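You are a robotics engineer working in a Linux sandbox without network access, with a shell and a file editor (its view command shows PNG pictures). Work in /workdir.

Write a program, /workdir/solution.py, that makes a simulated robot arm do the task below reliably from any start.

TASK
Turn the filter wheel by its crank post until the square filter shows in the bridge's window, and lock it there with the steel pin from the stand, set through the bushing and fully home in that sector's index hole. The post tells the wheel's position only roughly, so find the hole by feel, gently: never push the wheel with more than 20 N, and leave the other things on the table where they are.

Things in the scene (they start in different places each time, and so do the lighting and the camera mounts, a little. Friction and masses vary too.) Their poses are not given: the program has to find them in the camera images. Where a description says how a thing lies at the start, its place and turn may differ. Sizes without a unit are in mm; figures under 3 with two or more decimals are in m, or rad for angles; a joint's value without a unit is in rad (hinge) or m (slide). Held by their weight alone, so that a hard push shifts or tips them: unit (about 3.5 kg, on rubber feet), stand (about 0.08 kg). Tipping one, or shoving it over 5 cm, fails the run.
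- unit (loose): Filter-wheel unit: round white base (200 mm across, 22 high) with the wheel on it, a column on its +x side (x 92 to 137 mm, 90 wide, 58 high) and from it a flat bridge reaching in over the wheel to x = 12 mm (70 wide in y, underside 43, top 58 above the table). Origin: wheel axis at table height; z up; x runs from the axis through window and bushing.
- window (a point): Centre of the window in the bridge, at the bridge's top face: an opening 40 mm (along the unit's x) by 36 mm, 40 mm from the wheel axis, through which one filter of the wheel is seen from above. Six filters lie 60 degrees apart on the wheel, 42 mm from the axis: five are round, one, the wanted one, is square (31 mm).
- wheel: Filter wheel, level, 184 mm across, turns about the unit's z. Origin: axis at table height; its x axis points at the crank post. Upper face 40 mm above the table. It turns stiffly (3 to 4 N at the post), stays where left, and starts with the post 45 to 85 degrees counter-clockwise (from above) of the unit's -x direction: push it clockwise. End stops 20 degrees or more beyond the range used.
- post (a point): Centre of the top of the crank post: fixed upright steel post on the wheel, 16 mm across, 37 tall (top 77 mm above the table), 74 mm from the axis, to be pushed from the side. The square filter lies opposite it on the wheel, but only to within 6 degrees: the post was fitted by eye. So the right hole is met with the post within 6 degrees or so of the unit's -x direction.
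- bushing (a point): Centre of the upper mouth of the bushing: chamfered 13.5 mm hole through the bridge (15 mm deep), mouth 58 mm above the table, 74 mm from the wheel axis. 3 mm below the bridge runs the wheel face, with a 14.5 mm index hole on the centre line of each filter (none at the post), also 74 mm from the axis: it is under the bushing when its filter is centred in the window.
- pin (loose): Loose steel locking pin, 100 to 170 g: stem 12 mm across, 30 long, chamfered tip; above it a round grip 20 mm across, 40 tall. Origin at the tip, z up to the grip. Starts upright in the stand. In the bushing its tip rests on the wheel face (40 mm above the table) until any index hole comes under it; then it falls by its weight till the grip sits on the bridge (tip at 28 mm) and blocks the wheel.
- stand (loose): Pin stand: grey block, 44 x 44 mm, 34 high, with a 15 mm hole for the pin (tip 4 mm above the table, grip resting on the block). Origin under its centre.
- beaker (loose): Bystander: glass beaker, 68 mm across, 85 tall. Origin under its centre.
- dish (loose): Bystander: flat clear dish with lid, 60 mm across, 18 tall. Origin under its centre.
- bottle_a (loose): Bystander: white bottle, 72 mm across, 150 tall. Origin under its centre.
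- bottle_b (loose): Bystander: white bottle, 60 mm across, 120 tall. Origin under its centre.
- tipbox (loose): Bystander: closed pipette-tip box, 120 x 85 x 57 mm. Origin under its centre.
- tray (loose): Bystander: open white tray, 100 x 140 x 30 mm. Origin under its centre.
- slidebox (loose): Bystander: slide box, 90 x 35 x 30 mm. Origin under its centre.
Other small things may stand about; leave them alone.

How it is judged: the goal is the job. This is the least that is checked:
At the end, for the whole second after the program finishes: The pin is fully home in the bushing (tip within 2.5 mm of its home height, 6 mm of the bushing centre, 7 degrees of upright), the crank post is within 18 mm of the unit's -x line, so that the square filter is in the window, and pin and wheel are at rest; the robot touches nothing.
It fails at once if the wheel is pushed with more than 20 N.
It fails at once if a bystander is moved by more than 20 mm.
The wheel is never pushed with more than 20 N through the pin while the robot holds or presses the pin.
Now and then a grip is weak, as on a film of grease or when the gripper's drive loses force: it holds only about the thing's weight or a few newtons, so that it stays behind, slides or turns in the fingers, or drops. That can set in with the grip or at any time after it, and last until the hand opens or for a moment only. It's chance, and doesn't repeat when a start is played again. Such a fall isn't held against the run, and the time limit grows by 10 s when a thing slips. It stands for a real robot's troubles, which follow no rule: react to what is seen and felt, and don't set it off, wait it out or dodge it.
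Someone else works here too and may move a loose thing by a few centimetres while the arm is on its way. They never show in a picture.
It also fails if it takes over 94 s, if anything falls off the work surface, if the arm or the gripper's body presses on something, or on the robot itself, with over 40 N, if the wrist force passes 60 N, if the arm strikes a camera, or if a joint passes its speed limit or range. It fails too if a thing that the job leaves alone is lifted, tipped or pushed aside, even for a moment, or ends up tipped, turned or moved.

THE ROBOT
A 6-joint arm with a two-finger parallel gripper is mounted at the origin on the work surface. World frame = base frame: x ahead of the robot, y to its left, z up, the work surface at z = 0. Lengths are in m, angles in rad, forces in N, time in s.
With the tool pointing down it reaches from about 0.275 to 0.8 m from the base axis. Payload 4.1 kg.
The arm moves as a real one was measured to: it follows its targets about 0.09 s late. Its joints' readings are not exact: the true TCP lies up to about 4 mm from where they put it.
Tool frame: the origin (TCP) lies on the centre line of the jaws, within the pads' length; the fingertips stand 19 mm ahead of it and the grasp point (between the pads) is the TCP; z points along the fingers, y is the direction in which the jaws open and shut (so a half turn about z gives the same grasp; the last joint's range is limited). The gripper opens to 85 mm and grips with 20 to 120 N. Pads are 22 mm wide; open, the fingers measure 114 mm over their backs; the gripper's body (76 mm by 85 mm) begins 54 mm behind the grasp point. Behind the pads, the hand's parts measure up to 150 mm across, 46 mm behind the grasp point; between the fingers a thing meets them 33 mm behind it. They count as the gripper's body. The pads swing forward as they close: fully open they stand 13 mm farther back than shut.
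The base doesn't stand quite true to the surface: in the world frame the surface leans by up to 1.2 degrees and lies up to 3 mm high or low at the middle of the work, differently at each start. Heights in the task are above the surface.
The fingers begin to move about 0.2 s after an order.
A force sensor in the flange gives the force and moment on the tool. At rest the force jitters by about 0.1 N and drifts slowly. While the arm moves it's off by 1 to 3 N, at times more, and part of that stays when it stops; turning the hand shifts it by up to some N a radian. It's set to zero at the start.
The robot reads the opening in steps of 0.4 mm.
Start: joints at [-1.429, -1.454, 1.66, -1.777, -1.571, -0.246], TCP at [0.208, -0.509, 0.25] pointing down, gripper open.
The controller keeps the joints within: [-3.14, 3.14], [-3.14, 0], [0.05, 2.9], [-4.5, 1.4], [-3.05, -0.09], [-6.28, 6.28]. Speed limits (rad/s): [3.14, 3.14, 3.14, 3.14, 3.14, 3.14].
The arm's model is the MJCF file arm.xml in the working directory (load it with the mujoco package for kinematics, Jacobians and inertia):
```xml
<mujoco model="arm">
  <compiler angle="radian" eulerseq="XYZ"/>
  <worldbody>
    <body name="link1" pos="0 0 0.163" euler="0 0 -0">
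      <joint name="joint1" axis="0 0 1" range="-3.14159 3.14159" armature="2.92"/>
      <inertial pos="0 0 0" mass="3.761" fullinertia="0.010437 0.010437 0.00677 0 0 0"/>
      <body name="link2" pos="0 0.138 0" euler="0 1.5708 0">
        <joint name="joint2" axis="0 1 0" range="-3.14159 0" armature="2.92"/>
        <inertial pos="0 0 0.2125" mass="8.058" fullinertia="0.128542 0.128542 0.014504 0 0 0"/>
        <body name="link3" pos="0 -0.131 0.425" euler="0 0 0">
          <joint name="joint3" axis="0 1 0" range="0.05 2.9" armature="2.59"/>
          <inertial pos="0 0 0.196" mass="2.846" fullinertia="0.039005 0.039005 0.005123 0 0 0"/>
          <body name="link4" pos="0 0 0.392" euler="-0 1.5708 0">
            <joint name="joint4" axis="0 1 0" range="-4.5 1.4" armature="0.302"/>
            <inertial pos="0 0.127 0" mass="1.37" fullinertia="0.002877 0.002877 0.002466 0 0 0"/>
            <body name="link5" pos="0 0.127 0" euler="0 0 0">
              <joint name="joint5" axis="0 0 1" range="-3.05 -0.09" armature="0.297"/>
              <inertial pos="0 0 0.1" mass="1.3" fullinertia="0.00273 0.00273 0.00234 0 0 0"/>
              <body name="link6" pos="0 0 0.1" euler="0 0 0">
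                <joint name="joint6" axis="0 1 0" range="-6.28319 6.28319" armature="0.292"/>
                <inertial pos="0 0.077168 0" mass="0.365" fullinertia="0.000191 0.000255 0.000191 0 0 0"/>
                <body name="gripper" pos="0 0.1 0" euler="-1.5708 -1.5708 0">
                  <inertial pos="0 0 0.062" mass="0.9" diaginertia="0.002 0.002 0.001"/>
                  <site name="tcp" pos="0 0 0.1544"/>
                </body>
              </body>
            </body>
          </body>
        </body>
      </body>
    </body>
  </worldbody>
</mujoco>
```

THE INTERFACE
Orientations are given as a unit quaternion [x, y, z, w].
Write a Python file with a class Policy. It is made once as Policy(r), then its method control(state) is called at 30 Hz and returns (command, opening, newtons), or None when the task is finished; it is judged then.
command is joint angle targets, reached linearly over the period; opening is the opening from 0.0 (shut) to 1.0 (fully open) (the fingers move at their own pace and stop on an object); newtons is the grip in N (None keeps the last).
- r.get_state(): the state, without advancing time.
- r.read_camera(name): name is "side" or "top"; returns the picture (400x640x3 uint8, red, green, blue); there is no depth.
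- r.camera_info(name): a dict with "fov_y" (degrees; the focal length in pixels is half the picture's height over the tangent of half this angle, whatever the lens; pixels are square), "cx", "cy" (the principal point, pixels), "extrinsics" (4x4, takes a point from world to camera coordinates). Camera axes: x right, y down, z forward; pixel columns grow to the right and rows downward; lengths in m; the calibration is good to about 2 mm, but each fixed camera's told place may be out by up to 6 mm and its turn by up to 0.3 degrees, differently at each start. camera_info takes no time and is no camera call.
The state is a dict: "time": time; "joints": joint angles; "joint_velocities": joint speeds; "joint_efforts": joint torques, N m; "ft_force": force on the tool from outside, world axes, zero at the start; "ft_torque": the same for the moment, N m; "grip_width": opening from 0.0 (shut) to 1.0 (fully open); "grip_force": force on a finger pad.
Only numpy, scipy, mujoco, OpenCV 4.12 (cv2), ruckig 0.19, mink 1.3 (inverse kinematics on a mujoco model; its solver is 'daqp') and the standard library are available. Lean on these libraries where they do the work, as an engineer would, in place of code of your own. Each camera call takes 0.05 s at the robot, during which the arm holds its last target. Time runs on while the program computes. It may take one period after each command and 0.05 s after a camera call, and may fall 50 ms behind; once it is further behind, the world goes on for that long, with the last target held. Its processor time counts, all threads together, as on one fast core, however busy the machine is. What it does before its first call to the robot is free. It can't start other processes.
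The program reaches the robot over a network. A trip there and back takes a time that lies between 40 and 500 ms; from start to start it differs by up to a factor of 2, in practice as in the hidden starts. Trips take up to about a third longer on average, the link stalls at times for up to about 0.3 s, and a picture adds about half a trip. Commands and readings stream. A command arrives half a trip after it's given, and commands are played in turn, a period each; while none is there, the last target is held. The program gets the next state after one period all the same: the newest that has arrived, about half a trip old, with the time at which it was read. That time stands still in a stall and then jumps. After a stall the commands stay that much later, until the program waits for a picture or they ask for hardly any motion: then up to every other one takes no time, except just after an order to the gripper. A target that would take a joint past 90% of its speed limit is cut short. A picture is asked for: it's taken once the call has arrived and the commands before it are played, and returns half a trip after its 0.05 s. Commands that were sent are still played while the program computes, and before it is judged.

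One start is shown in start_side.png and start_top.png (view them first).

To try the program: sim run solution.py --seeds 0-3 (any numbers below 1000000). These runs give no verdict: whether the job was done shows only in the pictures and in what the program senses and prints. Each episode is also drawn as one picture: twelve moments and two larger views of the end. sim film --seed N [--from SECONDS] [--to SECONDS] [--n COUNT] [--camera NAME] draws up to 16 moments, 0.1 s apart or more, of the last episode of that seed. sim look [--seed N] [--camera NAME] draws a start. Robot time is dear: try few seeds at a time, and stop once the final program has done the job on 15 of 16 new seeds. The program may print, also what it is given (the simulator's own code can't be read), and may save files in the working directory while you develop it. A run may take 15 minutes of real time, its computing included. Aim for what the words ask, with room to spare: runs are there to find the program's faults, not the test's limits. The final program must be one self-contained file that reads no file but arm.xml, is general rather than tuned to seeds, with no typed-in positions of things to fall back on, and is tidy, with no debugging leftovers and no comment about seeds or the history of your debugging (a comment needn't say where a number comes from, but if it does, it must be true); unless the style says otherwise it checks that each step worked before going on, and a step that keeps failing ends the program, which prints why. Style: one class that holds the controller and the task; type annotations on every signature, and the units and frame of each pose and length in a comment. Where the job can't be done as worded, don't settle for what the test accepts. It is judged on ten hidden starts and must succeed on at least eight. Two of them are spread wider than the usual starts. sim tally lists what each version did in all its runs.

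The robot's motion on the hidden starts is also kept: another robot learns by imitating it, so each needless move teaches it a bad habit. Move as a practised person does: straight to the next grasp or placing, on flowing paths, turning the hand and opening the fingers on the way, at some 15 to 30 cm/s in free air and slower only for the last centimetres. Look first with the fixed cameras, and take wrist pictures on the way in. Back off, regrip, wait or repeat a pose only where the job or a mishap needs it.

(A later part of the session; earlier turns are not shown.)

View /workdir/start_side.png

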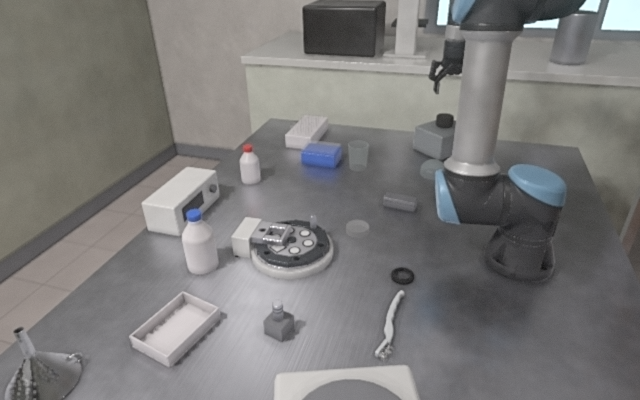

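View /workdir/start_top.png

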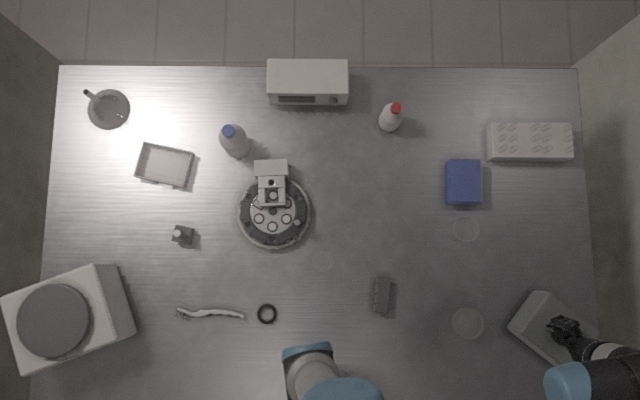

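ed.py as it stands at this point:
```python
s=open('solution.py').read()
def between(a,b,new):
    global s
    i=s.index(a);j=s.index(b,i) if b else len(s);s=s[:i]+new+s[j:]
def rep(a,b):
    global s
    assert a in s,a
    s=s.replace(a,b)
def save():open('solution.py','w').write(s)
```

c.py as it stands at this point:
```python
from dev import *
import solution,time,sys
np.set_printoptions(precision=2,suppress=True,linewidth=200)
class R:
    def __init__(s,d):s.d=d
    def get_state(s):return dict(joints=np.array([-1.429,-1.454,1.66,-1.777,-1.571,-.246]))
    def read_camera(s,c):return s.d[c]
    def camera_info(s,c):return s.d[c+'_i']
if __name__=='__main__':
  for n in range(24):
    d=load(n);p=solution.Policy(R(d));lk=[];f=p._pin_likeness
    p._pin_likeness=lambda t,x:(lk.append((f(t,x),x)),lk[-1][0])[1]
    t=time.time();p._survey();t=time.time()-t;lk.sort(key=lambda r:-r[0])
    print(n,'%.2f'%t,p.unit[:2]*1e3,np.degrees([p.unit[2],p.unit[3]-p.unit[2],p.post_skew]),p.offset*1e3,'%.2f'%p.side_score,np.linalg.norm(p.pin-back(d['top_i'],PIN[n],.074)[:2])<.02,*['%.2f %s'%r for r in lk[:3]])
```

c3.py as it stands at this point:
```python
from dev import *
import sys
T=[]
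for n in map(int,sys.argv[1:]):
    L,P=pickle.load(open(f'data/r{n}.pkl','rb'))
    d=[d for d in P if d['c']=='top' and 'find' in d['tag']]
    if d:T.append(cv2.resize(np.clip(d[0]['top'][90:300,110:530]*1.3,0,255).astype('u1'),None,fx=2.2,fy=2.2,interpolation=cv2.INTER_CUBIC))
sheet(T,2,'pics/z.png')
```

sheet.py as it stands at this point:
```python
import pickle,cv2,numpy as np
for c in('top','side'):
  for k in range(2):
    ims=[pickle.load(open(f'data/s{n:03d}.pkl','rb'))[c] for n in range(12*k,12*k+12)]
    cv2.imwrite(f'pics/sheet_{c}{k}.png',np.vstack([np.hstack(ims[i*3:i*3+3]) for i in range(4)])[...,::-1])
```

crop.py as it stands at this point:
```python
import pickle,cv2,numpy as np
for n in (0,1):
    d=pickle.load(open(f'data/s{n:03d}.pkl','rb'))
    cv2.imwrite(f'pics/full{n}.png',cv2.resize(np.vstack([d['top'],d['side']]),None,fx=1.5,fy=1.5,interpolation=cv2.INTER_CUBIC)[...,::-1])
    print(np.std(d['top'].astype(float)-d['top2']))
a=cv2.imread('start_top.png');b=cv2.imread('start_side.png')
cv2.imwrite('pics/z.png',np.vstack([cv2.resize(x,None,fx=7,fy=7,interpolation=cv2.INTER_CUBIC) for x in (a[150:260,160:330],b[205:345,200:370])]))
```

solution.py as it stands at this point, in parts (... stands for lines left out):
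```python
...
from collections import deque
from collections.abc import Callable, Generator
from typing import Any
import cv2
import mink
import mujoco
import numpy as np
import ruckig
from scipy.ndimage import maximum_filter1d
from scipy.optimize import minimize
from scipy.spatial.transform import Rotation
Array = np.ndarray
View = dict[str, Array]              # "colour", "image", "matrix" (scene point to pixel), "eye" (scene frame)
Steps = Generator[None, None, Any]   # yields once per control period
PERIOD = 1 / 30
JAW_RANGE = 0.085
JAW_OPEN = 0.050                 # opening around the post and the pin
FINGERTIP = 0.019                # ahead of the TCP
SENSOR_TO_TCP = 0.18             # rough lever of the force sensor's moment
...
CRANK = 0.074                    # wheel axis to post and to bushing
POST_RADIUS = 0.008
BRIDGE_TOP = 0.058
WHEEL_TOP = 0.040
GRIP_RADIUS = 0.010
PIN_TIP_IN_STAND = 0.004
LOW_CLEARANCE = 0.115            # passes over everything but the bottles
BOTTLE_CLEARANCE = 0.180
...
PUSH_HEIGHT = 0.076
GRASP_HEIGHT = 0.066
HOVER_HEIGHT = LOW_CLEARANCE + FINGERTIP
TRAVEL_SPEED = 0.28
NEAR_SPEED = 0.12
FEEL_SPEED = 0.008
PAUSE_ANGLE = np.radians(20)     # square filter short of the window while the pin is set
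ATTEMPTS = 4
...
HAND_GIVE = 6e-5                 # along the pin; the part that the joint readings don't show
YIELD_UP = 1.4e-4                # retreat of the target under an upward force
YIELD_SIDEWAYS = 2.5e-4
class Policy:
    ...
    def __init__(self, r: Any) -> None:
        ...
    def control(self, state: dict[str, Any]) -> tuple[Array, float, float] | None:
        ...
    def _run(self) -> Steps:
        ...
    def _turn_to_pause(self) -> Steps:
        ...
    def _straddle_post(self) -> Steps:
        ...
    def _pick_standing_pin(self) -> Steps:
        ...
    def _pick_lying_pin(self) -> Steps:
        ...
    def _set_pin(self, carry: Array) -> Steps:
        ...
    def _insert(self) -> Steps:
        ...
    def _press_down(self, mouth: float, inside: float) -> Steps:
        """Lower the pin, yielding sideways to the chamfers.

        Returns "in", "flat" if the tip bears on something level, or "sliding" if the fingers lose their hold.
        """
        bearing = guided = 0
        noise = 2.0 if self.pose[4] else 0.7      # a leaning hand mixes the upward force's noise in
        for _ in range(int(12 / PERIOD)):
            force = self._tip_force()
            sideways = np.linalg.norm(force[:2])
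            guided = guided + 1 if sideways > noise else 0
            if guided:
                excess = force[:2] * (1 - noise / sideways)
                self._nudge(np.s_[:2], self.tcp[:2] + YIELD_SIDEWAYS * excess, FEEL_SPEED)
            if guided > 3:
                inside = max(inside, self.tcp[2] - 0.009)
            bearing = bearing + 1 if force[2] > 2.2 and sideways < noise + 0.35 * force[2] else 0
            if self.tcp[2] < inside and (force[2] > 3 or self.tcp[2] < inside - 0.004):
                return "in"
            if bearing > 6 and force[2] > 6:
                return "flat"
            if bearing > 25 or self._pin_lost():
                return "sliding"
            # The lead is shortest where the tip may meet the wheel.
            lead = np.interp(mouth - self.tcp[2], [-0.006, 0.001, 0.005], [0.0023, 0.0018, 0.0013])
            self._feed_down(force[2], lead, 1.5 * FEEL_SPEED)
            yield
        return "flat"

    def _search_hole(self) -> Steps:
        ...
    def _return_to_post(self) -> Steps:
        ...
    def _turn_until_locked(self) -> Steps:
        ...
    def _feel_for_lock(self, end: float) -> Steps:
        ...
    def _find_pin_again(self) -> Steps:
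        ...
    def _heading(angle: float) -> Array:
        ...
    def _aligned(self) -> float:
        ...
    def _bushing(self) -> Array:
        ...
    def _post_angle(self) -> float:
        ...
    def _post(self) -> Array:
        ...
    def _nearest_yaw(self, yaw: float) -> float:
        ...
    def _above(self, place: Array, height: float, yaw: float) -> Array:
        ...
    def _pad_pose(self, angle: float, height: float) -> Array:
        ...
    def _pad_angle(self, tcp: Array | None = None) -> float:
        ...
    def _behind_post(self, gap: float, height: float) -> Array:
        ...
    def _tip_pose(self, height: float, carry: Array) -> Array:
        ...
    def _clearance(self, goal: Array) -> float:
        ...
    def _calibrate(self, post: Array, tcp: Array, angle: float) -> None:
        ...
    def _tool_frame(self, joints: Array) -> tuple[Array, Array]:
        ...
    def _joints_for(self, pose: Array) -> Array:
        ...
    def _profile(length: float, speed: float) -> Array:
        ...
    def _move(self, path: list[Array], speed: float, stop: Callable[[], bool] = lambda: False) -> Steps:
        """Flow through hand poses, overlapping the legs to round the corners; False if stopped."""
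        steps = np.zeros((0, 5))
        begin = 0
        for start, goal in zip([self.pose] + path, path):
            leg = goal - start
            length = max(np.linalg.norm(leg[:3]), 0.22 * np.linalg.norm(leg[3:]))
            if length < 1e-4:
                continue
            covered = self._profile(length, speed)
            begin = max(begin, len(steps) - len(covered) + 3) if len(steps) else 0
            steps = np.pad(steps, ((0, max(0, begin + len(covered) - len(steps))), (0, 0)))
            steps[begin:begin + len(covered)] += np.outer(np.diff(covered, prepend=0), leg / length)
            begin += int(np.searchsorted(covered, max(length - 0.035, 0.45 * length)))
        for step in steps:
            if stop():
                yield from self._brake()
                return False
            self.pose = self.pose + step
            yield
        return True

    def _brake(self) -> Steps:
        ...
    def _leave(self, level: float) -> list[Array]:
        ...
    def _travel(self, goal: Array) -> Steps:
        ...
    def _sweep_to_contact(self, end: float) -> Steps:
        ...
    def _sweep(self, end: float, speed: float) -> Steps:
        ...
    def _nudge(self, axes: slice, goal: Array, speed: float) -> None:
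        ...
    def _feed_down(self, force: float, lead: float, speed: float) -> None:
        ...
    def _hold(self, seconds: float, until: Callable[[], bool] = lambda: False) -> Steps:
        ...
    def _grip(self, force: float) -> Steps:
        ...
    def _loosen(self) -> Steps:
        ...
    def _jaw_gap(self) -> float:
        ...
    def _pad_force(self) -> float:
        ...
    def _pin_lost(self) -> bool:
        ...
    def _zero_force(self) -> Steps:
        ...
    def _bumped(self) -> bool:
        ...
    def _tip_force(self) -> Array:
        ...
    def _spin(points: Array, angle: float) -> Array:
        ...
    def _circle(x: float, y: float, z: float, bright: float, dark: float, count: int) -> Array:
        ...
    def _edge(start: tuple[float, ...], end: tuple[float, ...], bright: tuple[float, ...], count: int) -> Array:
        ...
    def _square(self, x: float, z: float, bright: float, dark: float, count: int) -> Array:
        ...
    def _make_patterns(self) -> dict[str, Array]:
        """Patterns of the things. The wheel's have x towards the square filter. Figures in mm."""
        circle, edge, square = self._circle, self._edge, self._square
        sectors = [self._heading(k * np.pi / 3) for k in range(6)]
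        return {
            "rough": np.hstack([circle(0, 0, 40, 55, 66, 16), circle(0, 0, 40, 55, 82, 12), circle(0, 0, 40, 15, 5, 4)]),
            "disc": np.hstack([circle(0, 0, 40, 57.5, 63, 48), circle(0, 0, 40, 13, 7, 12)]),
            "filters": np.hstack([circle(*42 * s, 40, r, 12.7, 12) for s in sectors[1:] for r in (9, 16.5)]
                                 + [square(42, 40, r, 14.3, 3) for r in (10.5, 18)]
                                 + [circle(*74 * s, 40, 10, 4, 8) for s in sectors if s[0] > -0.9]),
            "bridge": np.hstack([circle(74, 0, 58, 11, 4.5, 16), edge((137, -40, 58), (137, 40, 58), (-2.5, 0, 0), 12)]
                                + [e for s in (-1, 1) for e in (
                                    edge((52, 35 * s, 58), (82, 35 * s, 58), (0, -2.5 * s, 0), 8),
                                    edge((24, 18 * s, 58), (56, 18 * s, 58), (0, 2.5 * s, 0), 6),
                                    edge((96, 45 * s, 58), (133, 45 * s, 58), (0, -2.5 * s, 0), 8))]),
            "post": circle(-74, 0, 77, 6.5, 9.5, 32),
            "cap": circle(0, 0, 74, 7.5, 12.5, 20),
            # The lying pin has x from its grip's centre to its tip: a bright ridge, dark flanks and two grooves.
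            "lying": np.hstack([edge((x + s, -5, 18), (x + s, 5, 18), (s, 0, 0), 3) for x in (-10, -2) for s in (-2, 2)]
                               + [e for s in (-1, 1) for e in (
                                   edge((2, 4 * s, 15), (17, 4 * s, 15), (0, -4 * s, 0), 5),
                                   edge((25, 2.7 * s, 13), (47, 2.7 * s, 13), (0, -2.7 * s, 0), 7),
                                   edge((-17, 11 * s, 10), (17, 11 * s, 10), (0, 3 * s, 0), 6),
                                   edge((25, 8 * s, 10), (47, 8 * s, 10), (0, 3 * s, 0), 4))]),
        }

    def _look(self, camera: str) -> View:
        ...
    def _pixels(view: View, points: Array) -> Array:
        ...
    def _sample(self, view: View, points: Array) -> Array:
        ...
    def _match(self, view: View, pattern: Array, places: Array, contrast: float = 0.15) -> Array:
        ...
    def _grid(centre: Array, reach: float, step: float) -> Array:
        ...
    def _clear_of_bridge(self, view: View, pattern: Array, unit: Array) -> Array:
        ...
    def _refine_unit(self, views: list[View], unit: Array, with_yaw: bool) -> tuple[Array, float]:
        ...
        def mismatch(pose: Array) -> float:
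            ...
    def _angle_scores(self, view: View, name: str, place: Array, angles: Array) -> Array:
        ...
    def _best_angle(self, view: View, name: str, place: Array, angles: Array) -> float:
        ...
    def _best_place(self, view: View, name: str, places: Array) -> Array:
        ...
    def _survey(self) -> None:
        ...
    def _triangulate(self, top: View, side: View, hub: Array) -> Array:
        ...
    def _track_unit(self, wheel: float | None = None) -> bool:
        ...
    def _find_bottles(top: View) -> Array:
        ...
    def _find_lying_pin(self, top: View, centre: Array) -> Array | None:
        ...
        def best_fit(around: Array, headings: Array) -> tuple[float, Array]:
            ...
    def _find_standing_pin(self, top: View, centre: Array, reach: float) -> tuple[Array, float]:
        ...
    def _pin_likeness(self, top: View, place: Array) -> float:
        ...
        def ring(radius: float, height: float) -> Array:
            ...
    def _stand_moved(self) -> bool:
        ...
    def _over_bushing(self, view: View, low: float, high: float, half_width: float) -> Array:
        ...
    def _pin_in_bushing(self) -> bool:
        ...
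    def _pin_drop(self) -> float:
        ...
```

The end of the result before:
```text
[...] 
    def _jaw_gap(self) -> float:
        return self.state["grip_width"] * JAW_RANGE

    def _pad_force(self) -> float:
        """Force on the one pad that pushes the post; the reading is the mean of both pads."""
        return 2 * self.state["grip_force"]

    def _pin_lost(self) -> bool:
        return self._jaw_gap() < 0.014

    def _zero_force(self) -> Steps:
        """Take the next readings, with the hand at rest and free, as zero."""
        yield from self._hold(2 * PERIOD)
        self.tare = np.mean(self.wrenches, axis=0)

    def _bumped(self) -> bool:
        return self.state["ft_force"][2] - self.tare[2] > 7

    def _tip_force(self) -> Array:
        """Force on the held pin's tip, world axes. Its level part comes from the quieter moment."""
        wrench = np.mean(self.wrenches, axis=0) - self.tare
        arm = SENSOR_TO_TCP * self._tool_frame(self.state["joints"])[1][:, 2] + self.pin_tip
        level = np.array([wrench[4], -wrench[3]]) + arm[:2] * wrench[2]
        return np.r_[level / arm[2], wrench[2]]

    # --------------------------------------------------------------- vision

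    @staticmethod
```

```bash
cd /workdir; python - <<'E'
from ed import *
rep("        bearing = guided = 0\n","        bearing = guided = 0      # periods for which the tip has been pressed up, and sideways\n        peak = 0.0\n")
rep("            if bearing > 6 and force[2] > 6:","            peak = max(peak, force[2]) if bearing else 0.0\n            if bearing > 6 and peak > 5.5:")
rep("""            self.pose = self.pose + step
            yield
        return True""","""            self.pose = self.pose + step
            yield
        self.pose = path[-1].copy()
        return True""")
rep('''circle(0, 0, 40, 55, 82, 12), circle(0, 0, 40, 15, 5, 4)]),''','''circle(0, 0, 40, 55, 82, 12),
                                circle(0, 0, 40, 15, 5, 4)]),''')
rep("            length = max(np.linalg.norm(leg[:3]), 0.22 * np.linalg.norm(leg[3:]))\n","            length = max(np.linalg.norm(leg[:3]), 0.22 * np.linalg.norm(leg[3:]))      # a radian counts as 0.22 m\n")
save()
E
sim run solution.py --seeds 100-115 > final.txt; grep -v -e printed: -e drawn final.txt | sed 's/peaks (.*limit)//'; grep drawn final.txt | head -2
```

```text
seed 100: ran (28.52 s, 0.23 s of it while the program computed)
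  : {'wrist_N': 11.05, 'joint_speed': 0.3}
    Done: the square filter is in the window and the pin locks the wheel.
seed 101: ran (27.22 s, 0.23 s of it while the program computed)
  : {'wrist_N': 9.93, 'joint_speed': 0.3}
    Done: the square filter is in the window and the pin locks the wheel.
seed 102: ran (31.47 s, 0.23 s of it while the program computed)
  : {'wrist_N': 11.4, 'joint_speed': 0.3}; upsets: ['unit was moved 26 mm at 3.3 s']
    Done: the square filter is in the window and the pin locks the wheel.
seed 103: ran (34.7 s, 0.23 s of it while the program computed)
  : {'wrist_N': 14.23, 'joint_speed': 0.28}; upsets: ['unit was moved 18 mm at 3.1 s']
    Done: the square filter is in the window and the pin locks the wheel.
seed 104: ran (33.49 s, 0.23 s of it while the program computed)
  : {'wrist_N': 11.34, 'joint_speed': 0.31}
    Done: the square filter is in the window and the pin locks the wheel.
seed 105: ran (28.54 s, 0.23 s of it while the program computed)
  : {'wrist_N': 10.53, 'joint_speed': 0.28}; upsets: ['unit was moved 29 mm at 3.0 s']
    Done: the square filter is in the window and the pin locks the wheel.
seed 106: ran (27.02 s, 0.23 s of it while the program computed)
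  : {'wrist_N': 8.91, 'joint_speed': 0.29}
    Done: the square filter is in the window and the pin locks the wheel.
seed 107: ran (29.59 s, 0.23 s of it while the program computed)
  : {'wrist_N': 10.24, 'joint_speed': 0.29}
    Done: the square filter is in the window and the pin locks the wheel.
seed 108: ran (27.2 s, 0.2 s of it while the program computed)
  : {'wrist_N': 10.7, 'joint_speed': 0.36}; upsets: ['unit was moved 27 mm at 2.8 s']
    Done: the square filter is in the window and the pin locks the wheel.
seed 109: ran (27.8 s, 0.23 s of it while the program computed)
  : {'wrist_N': 9.32, 'joint_speed': 0.33}
    Done: the square filter is in the window and the pin locks the wheel.
seed 110: ran (36.11 s, 0.23 s of it while the program computed)
  : {'wrist_N': 9.95, 'joint_speed': 0.3}
    Done: the square filter is in the window and the pin locks the wheel.
seed 111: ran (30.71 s, 0.22 s of it while the program computed)
  : {'wrist_N': 10.19, 'joint_speed': 0.29}
    Done: the square filter is in the window and the pin locks the wheel.
seed 112: ran (32.27 s, 0.21 s of it while the program computed)
  : {'wrist_N': 11.24, 'joint_speed': 0.4}
    Done: the square filter is in the window and the pin locks the wheel.
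seed 113: ran (29.06 s, 0.21 s of it while the program computed)
  : {'wrist_N': 9.05, 'joint_speed': 0.28}
    Done: the square filter is in the window and the pin locks the wheel.
seed 114: ran (25.07 s, 0.23 s of it while the program computed)
  : {'wrist_N': 10.09, 'joint_speed': 0.27}
    Done: the square filter is in the window and the pin locks the wheel.
seed 115: stopped at 38.14 s: the force at the wrist passed 60 N (38.14 s, 2.88 s of it while the program computed)
  : {'wrist_N': 64.75, 'joint_speed': 0.36}
16 run
seed 100 drawn, picture: /workdir/pics/film_80_100.png
seed 101 drawn, picture: /workdir/pics/film_80_101.png
```

```bash
cd /workdir; cp solution.py v_a.py; tail -22 final.txt | head -6; sim film --seed 115 --from 8 --to 38 --n 16
```

View /workdir/pics/film_80_115.png

```text
  peaks (forces smoothed over 0.04 s; joint_speed as a share of its limit): {'wrist_N': 10.09, 'joint_speed': 0.27}
  printed:
    Done: the square filter is in the window and the pin locks the wheel.
seed 115: stopped at 38.14 s: the force at the wrist passed 60 N (38.14 s, 2.88 s of it while the program computed)
  peaks (forces smoothed over 0.04 s; joint_speed as a share of its limit): {'wrist_N': 64.75, 'joint_speed': 0.36}
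seed 100 drawn, picture: /workdir/pics/film_80_100.png
picture: /workdir/pics/part_1_115.png
```

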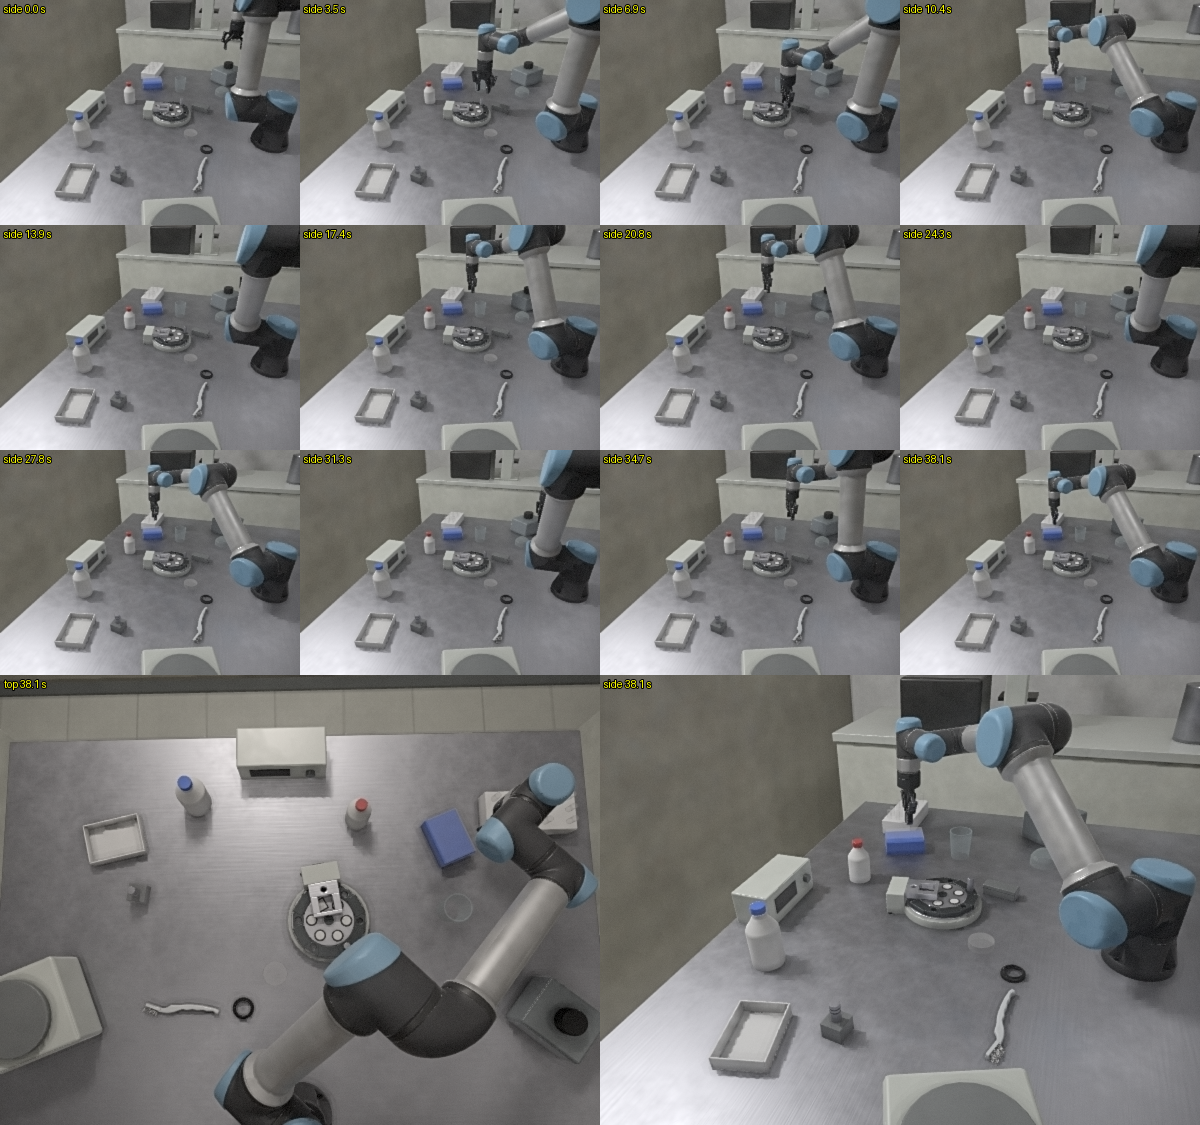

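```bash
cd /workdir; cat > probe.py <<'E'
import pickle
class Policy:
    def __init__(s,r):
        d={}
        for c in ('top','side'):
            d[c]=r.read_camera(c); d[c+'_i']=r.camera_info(c)
        k=int(d['top_i']['extrinsics'][0,3]*1e8)%1000000;print('id',k)
        pickle.dump(d,open(f'data/p{k}.pkl','wb'))
    def control(s,st): return None
E
sim run probe.py --seeds 115-155 > pr.txt
python - <<'P'
import re,os,pickle
for m in re.finditer(r'seed (\d+): (?:(?!\nseed ).)*?\n\s+id (\d+)',open('pr.txt').read(),re.S): os.replace(f'data/p{m[2]}.pkl',f'data/s{m[1]}.pkl')
for n in range(30,38):
    L,P=pickle.load(open(f'data/r{n}.pkl','rb'));pickle.dump({**P[0],**P[1]},open(f'data/s{n:03d}.pkl','wb'))
P
cat > c6.py <<'E'
from c import *
T=[];C={}
for n in [*range(24),*range(30,38),*range(115,156)]:
    d=load(n);p=solution.Policy(R(d));lk=[];f=p._pin_likeness
    p._pin_likeness=lambda t,x:(lk.append((f(t,x),x)),lk[-1][0])[1]
    try:p._survey()
    except RuntimeError as e:print(e)
    lk.sort(key=lambda r:-r[0]);C[n]=lk
    if n>=24:
        print(n,p.unit[:2],np.degrees([p.unit[2],p.unit[3]-p.unit[2],p.post_skew]),'%.2f'%p.side_score,*['%.2f %s'%r for r in lk[:3]])
        for x in [lk[0][1]]+([lk[1][1],lk[2][1]] if n==115 else []):
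          for c in('top','side'):
            im=crop(d[c],proj(d[c+'_i'],np.r_[x,.04]+(p.side_shift if c=='side' else 0)),20,4).astype(float);im=np.clip(im*110/im.mean(),0,255).astype('u1');cv2.putText(im,str(n),(2,14),0,.5,(255,255,0));T.append(im)
sheet(T,12,'pics/z.png');pickle.dump(C,open('data/C.pkl','wb'))
E
python c6.py
```

View /workdir/pics/z.png

```text
30 [ 0.45 -0.03] [ 2.7  73.83  2.4 ] 0.46 1.15 [0.49 0.28] 0.80 [ 0.67 -0.47] 0.74 [ 0.62 -0.3 ]
31 [ 0.47 -0.1 ] [-0.72 69.43  3.8 ] 0.48 0.95 [ 0.45 -0.38] 0.77 [ 0.31 -0.58] 0.76 [0.27 0.29]
32 [0.53 0.13] [-5.57 70.5   3.  ] 0.53 1.05 [0.63 0.33] 0.66 [0.62 0.08] 0.63 [ 0.82 -0.06]
33 [0.61 0.01] [-7.42 67.29  3.4 ] 0.44 1.14 [0.38 0.29] 0.77 [ 0.3  -0.59] 0.64 [0.68 0.35]
34 [ 0.55 -0.02] [ 4.33 62.9   4.  ] 0.40 1.02 [ 0.53 -0.21] 0.76 [ 0.81 -0.  ] 0.76 [ 0.35 -0.13]
35 [ 0.46 -0.  ] [12.76 49.31  3.6 ] 0.56 1.11 [ 0.61 -0.38] 0.86 [ 0.67 -0.47] 0.78 [0.26 0.29]
36 [ 0.53 -0.01] [-3.55 70.93  4.  ] 0.50 0.99 [ 0.51 -0.39] 0.71 [ 0.62 -0.32] 0.67 [ 0.5  -0.36]
37 [ 0.51 -0.06] [ 6.43 56.13  3.8 ] 0.41 0.87 [0.56 0.41] 0.63 [0.17 0.59] 0.62 [0.2  0.51]
115 [ 0.46 -0.08] [ 9.17 45.79  3.4 ] 0.40 0.86 [ 0.67 -0.47] 0.82 [ 0.6  -0.36] 0.78 [0.26 0.29]
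116 [0.61 0.04] [12.54 64.27  3.  ] 0.50 1.05 [0.55 0.33] 0.73 [0.67 0.34] 0.67 [0.37 0.58]
117 [0.58 0.06] [-4.45 63.94  4.  ] 0.41 1.14 [ 0.53 -0.36] 0.81 [ 0.67 -0.46] 0.72 [ 0.6  -0.34]
118 [0.5  0.06] [-8.28 64.65  3.  ] 0.46 0.95 [0.56 0.29] 0.77 [0.69 0.36] 0.65 [0.7  0.24]
119 [0.49 0.14] [-10.97  73.5    3.2 ] 0.63 1.15 [ 0.53 -0.43] 0.78 [0.26 0.3 ] 0.72 [ 0.67 -0.46]
120 [ 0.54 -0.12] [ 5.26 65.45  4.  ] 0.49 1.07 [ 0.52 -0.38] 0.74 [0.26 0.28] 0.70 [ 0.62 -0.28]
121 [ 0.62 -0.14] [ 2.36 66.83  3.2 ] 0.41 1.04 [0.46 0.25] 0.75 [0.26 0.28] 0.74 [ 0.67 -0.47]
122 [0.59 0.03] [-8.38 75.08  3.  ] 0.51 1.05 [ 0.57 -0.29] 0.80 [ 0.67 -0.47] 0.73 [ 0.63 -0.39]
123 [ 0.51 -0.19] [-8.39 51.44  3.6 ] 0.40 0.86 [0.52 0.35] 0.75 [0.26 0.29] 0.64 [0.27 0.26]
124 [0.51 0.12] [ 6.43 69.32  3.8 ] 0.53 1.15 [ 0.46 -0.24] 0.80 [ 0.23 -0.52] 0.74 [0.27 0.29]
125 [ 0.45 -0.09] [-9.05 49.67  2.8 ] 0.43 1.13 [ 0.57 -0.21] 0.63 [ 0.55 -0.19] 0.62 [0.19 0.51]
126 [0.51 0.13] [14.05 49.63  3.4 ] 0.57 0.96 [ 0.49 -0.42] 0.72 [ 0.47 -0.39] 0.71 [ 0.57 -0.37]
127 [ 0.5 -0.1] [11.59 56.78  3.  ] 0.42 0.94 [0.53 0.37] 0.77 [ 0.67 -0.47] 0.72 [0.26 0.29]
128 [0.51 0.04] [-2.45 48.27  4.  ] 0.58 1.13 [0.53 0.4 ] 0.75 [ 0.61 -0.35] 0.68 [0.26 0.29]
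129 [ 0.6  -0.02] [11.43 73.25  3.4 ] 0.47 1.14 [0.43 0.31] 0.79 [ 0.64 -0.3 ] 0.73 [0.25 0.29]
130 [ 0.48 -0.17] [-1.56 71.29  3.8 ] 0.39 1.14 [ 0.38 -0.41] 0.58 [0.37 0.59] 0.56 [0.26 0.12]
131 [0.53 0.  ] [-10.04  48.49   3.8 ] 0.50 0.97 [0.41 0.37] 0.79 [0.26 0.29] 0.65 [0.26 0.25]
132 [ 0.54 -0.03] [11.18 75.16  3.2 ] 0.42 1.11 [ 0.5  -0.32] 0.69 [0.74 0.18] 0.68 [ 0.23 -0.49]
133 [ 0.53 -0.04] [ 2.1  67.04  3.4 ] 0.38 1.17 [ 0.6  -0.24] 0.64 [0.18 0.59] 0.62 [0.68 0.38]
134 [ 0.53 -0.05] [ 8.16 56.28  3.6 ] 0.40 1.14 [0.42 0.28] 0.75 [ 0.22 -0.52] 0.70 [ 0.67 -0.47]
135 [0.64 0.07] [14.31 53.54  3.6 ] 0.47 1.07 [ 0.41 -0.43] 0.73 [0.17 0.59] 0.70 [0.67 0.33]
136 [ 0.55 -0.06] [-3.65 75.58  3.4 ] 0.51 1.02 [ 0.41 -0.2 ] 0.66 [0.7  0.37] 0.64 [ 0.22 -0.5 ]
137 [ 0.54 -0.02] [ 1.77 64.19  3.4 ] 0.41 1.04 [ 0.5  -0.42] 0.86 [ 0.67 -0.47] 0.69 [ 0.59 -0.32]
138 [0.45 0.11] [12.62 76.33  3.6 ] 0.61 1.07 [ 0.5  -0.29] 0.72 [ 0.81 -0.  ] 0.69 [0.26 0.12]
the pin is not to be seen
139 [ 0.55 -0.05] [-12.16  79.39   4.  ] 0.49 0.73 [0.26 0.12] 0.71 [0.6  0.34] 0.66 [0.43 0.42]
140 [0.62 0.09] [-6.97 66.18  3.4 ] 0.56 1.03 [ 0.55 -0.39] 0.78 [ 0.67 -0.47] 0.74 [0.81 0.01]
141 [0.57 0.13] [-9.45 65.23  3.8 ] 0.60 1.16 [ 0.49 -0.42] 0.72 [0.63 0.3 ] 0.64 [0.17 0.59]
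142 [ 0.54 -0.03] [13.31 72.65  3.4 ] 0.43 1.06 [0.61 0.27] 0.64 [0.2  0.53] 0.61 [0.26 0.13]
143 [0.46 0.07] [ 4.16 71.23  3.  ] 0.52 1.20 [0.59 0.2 ] 0.77 [ 0.13 -0.58] 0.75 [ 0.62 -0.28]
144 [ 0.6  -0.11] [-11.43  55.84   4.  ] 0.42 1.01 [ 0.44 -0.35] 0.80 [ 0.45 -0.32] 0.70 [0.25 0.29]
145 [ 0.59 -0.1 ] [-8.2  76.26  4.  ] 0.37 1.00 [ 0.43 -0.27] 0.69 [ 0.56 -0.34] 0.62 [ 0.81 -0.06]
146 [0.54 0.04] [-4.31 78.12  3.  ] 0.51 1.00 [ 0.47 -0.36] 0.72 [0.25 0.13] 0.69 [0.55 0.33]
147 [0.6  0.12] [ 1.24 73.39  2.8 ] 0.45 1.14 [0.36 0.26] 0.77 [ 0.67 -0.47] 0.69 [ 0.16 -0.59]
148 [ 0.57 -0.05] [ 4.73 59.35  3.8 ] 0.39 1.14 [0.51 0.42] 0.84 [0.26 0.29] 0.83 [ 0.67 -0.47]
149 [ 0.53 -0.1 ] [ 6.69 61.97  3.6 ] 0.37 1.15 [0.45 0.2 ] 0.71 [0.26 0.29] 0.67 [ 0.22 -0.52]
150 [0.51 0.18] [-5.27 70.67  3.2 ] 0.64 1.15 [ 0.48 -0.31] 0.73 [0.26 0.29] 0.63 [0.65 0.33]
151 [ 0.53 -0.14] [ 6.13 62.33  2.6 ] 0.33 1.04 [0.6  0.22] 0.67 [ 0.67 -0.47] 0.65 [ 0.82 -0.06]
152 [ 0.54 -0.15] [ 0.98 64.84  3.4 ] 0.47 1.04 [0.58 0.4 ] 0.78 [ 0.66 -0.46] 0.71 [0.8  0.12]
153 [ 0.64 -0.01] [10.15 59.35  3.6 ] 0.42 1.19 [0.47 0.39] 0.73 [ 0.67 -0.46] 0.71 [0.26 0.3 ]
154 [ 0.57 -0.  ] [-8.81 78.19  3.4 ] 0.47 1.18 [0.51 0.4 ] 0.71 [ 0.81 -0.06] 0.69 [ 0.66 -0.46]
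155 [0.63 0.01] [ 2.38 55.77  3.6 ] 0.53 1.09 [ 0.53 -0.35] 0.83 [ 0.67 -0.47] 0.67 [ 0.62 -0.35]
```

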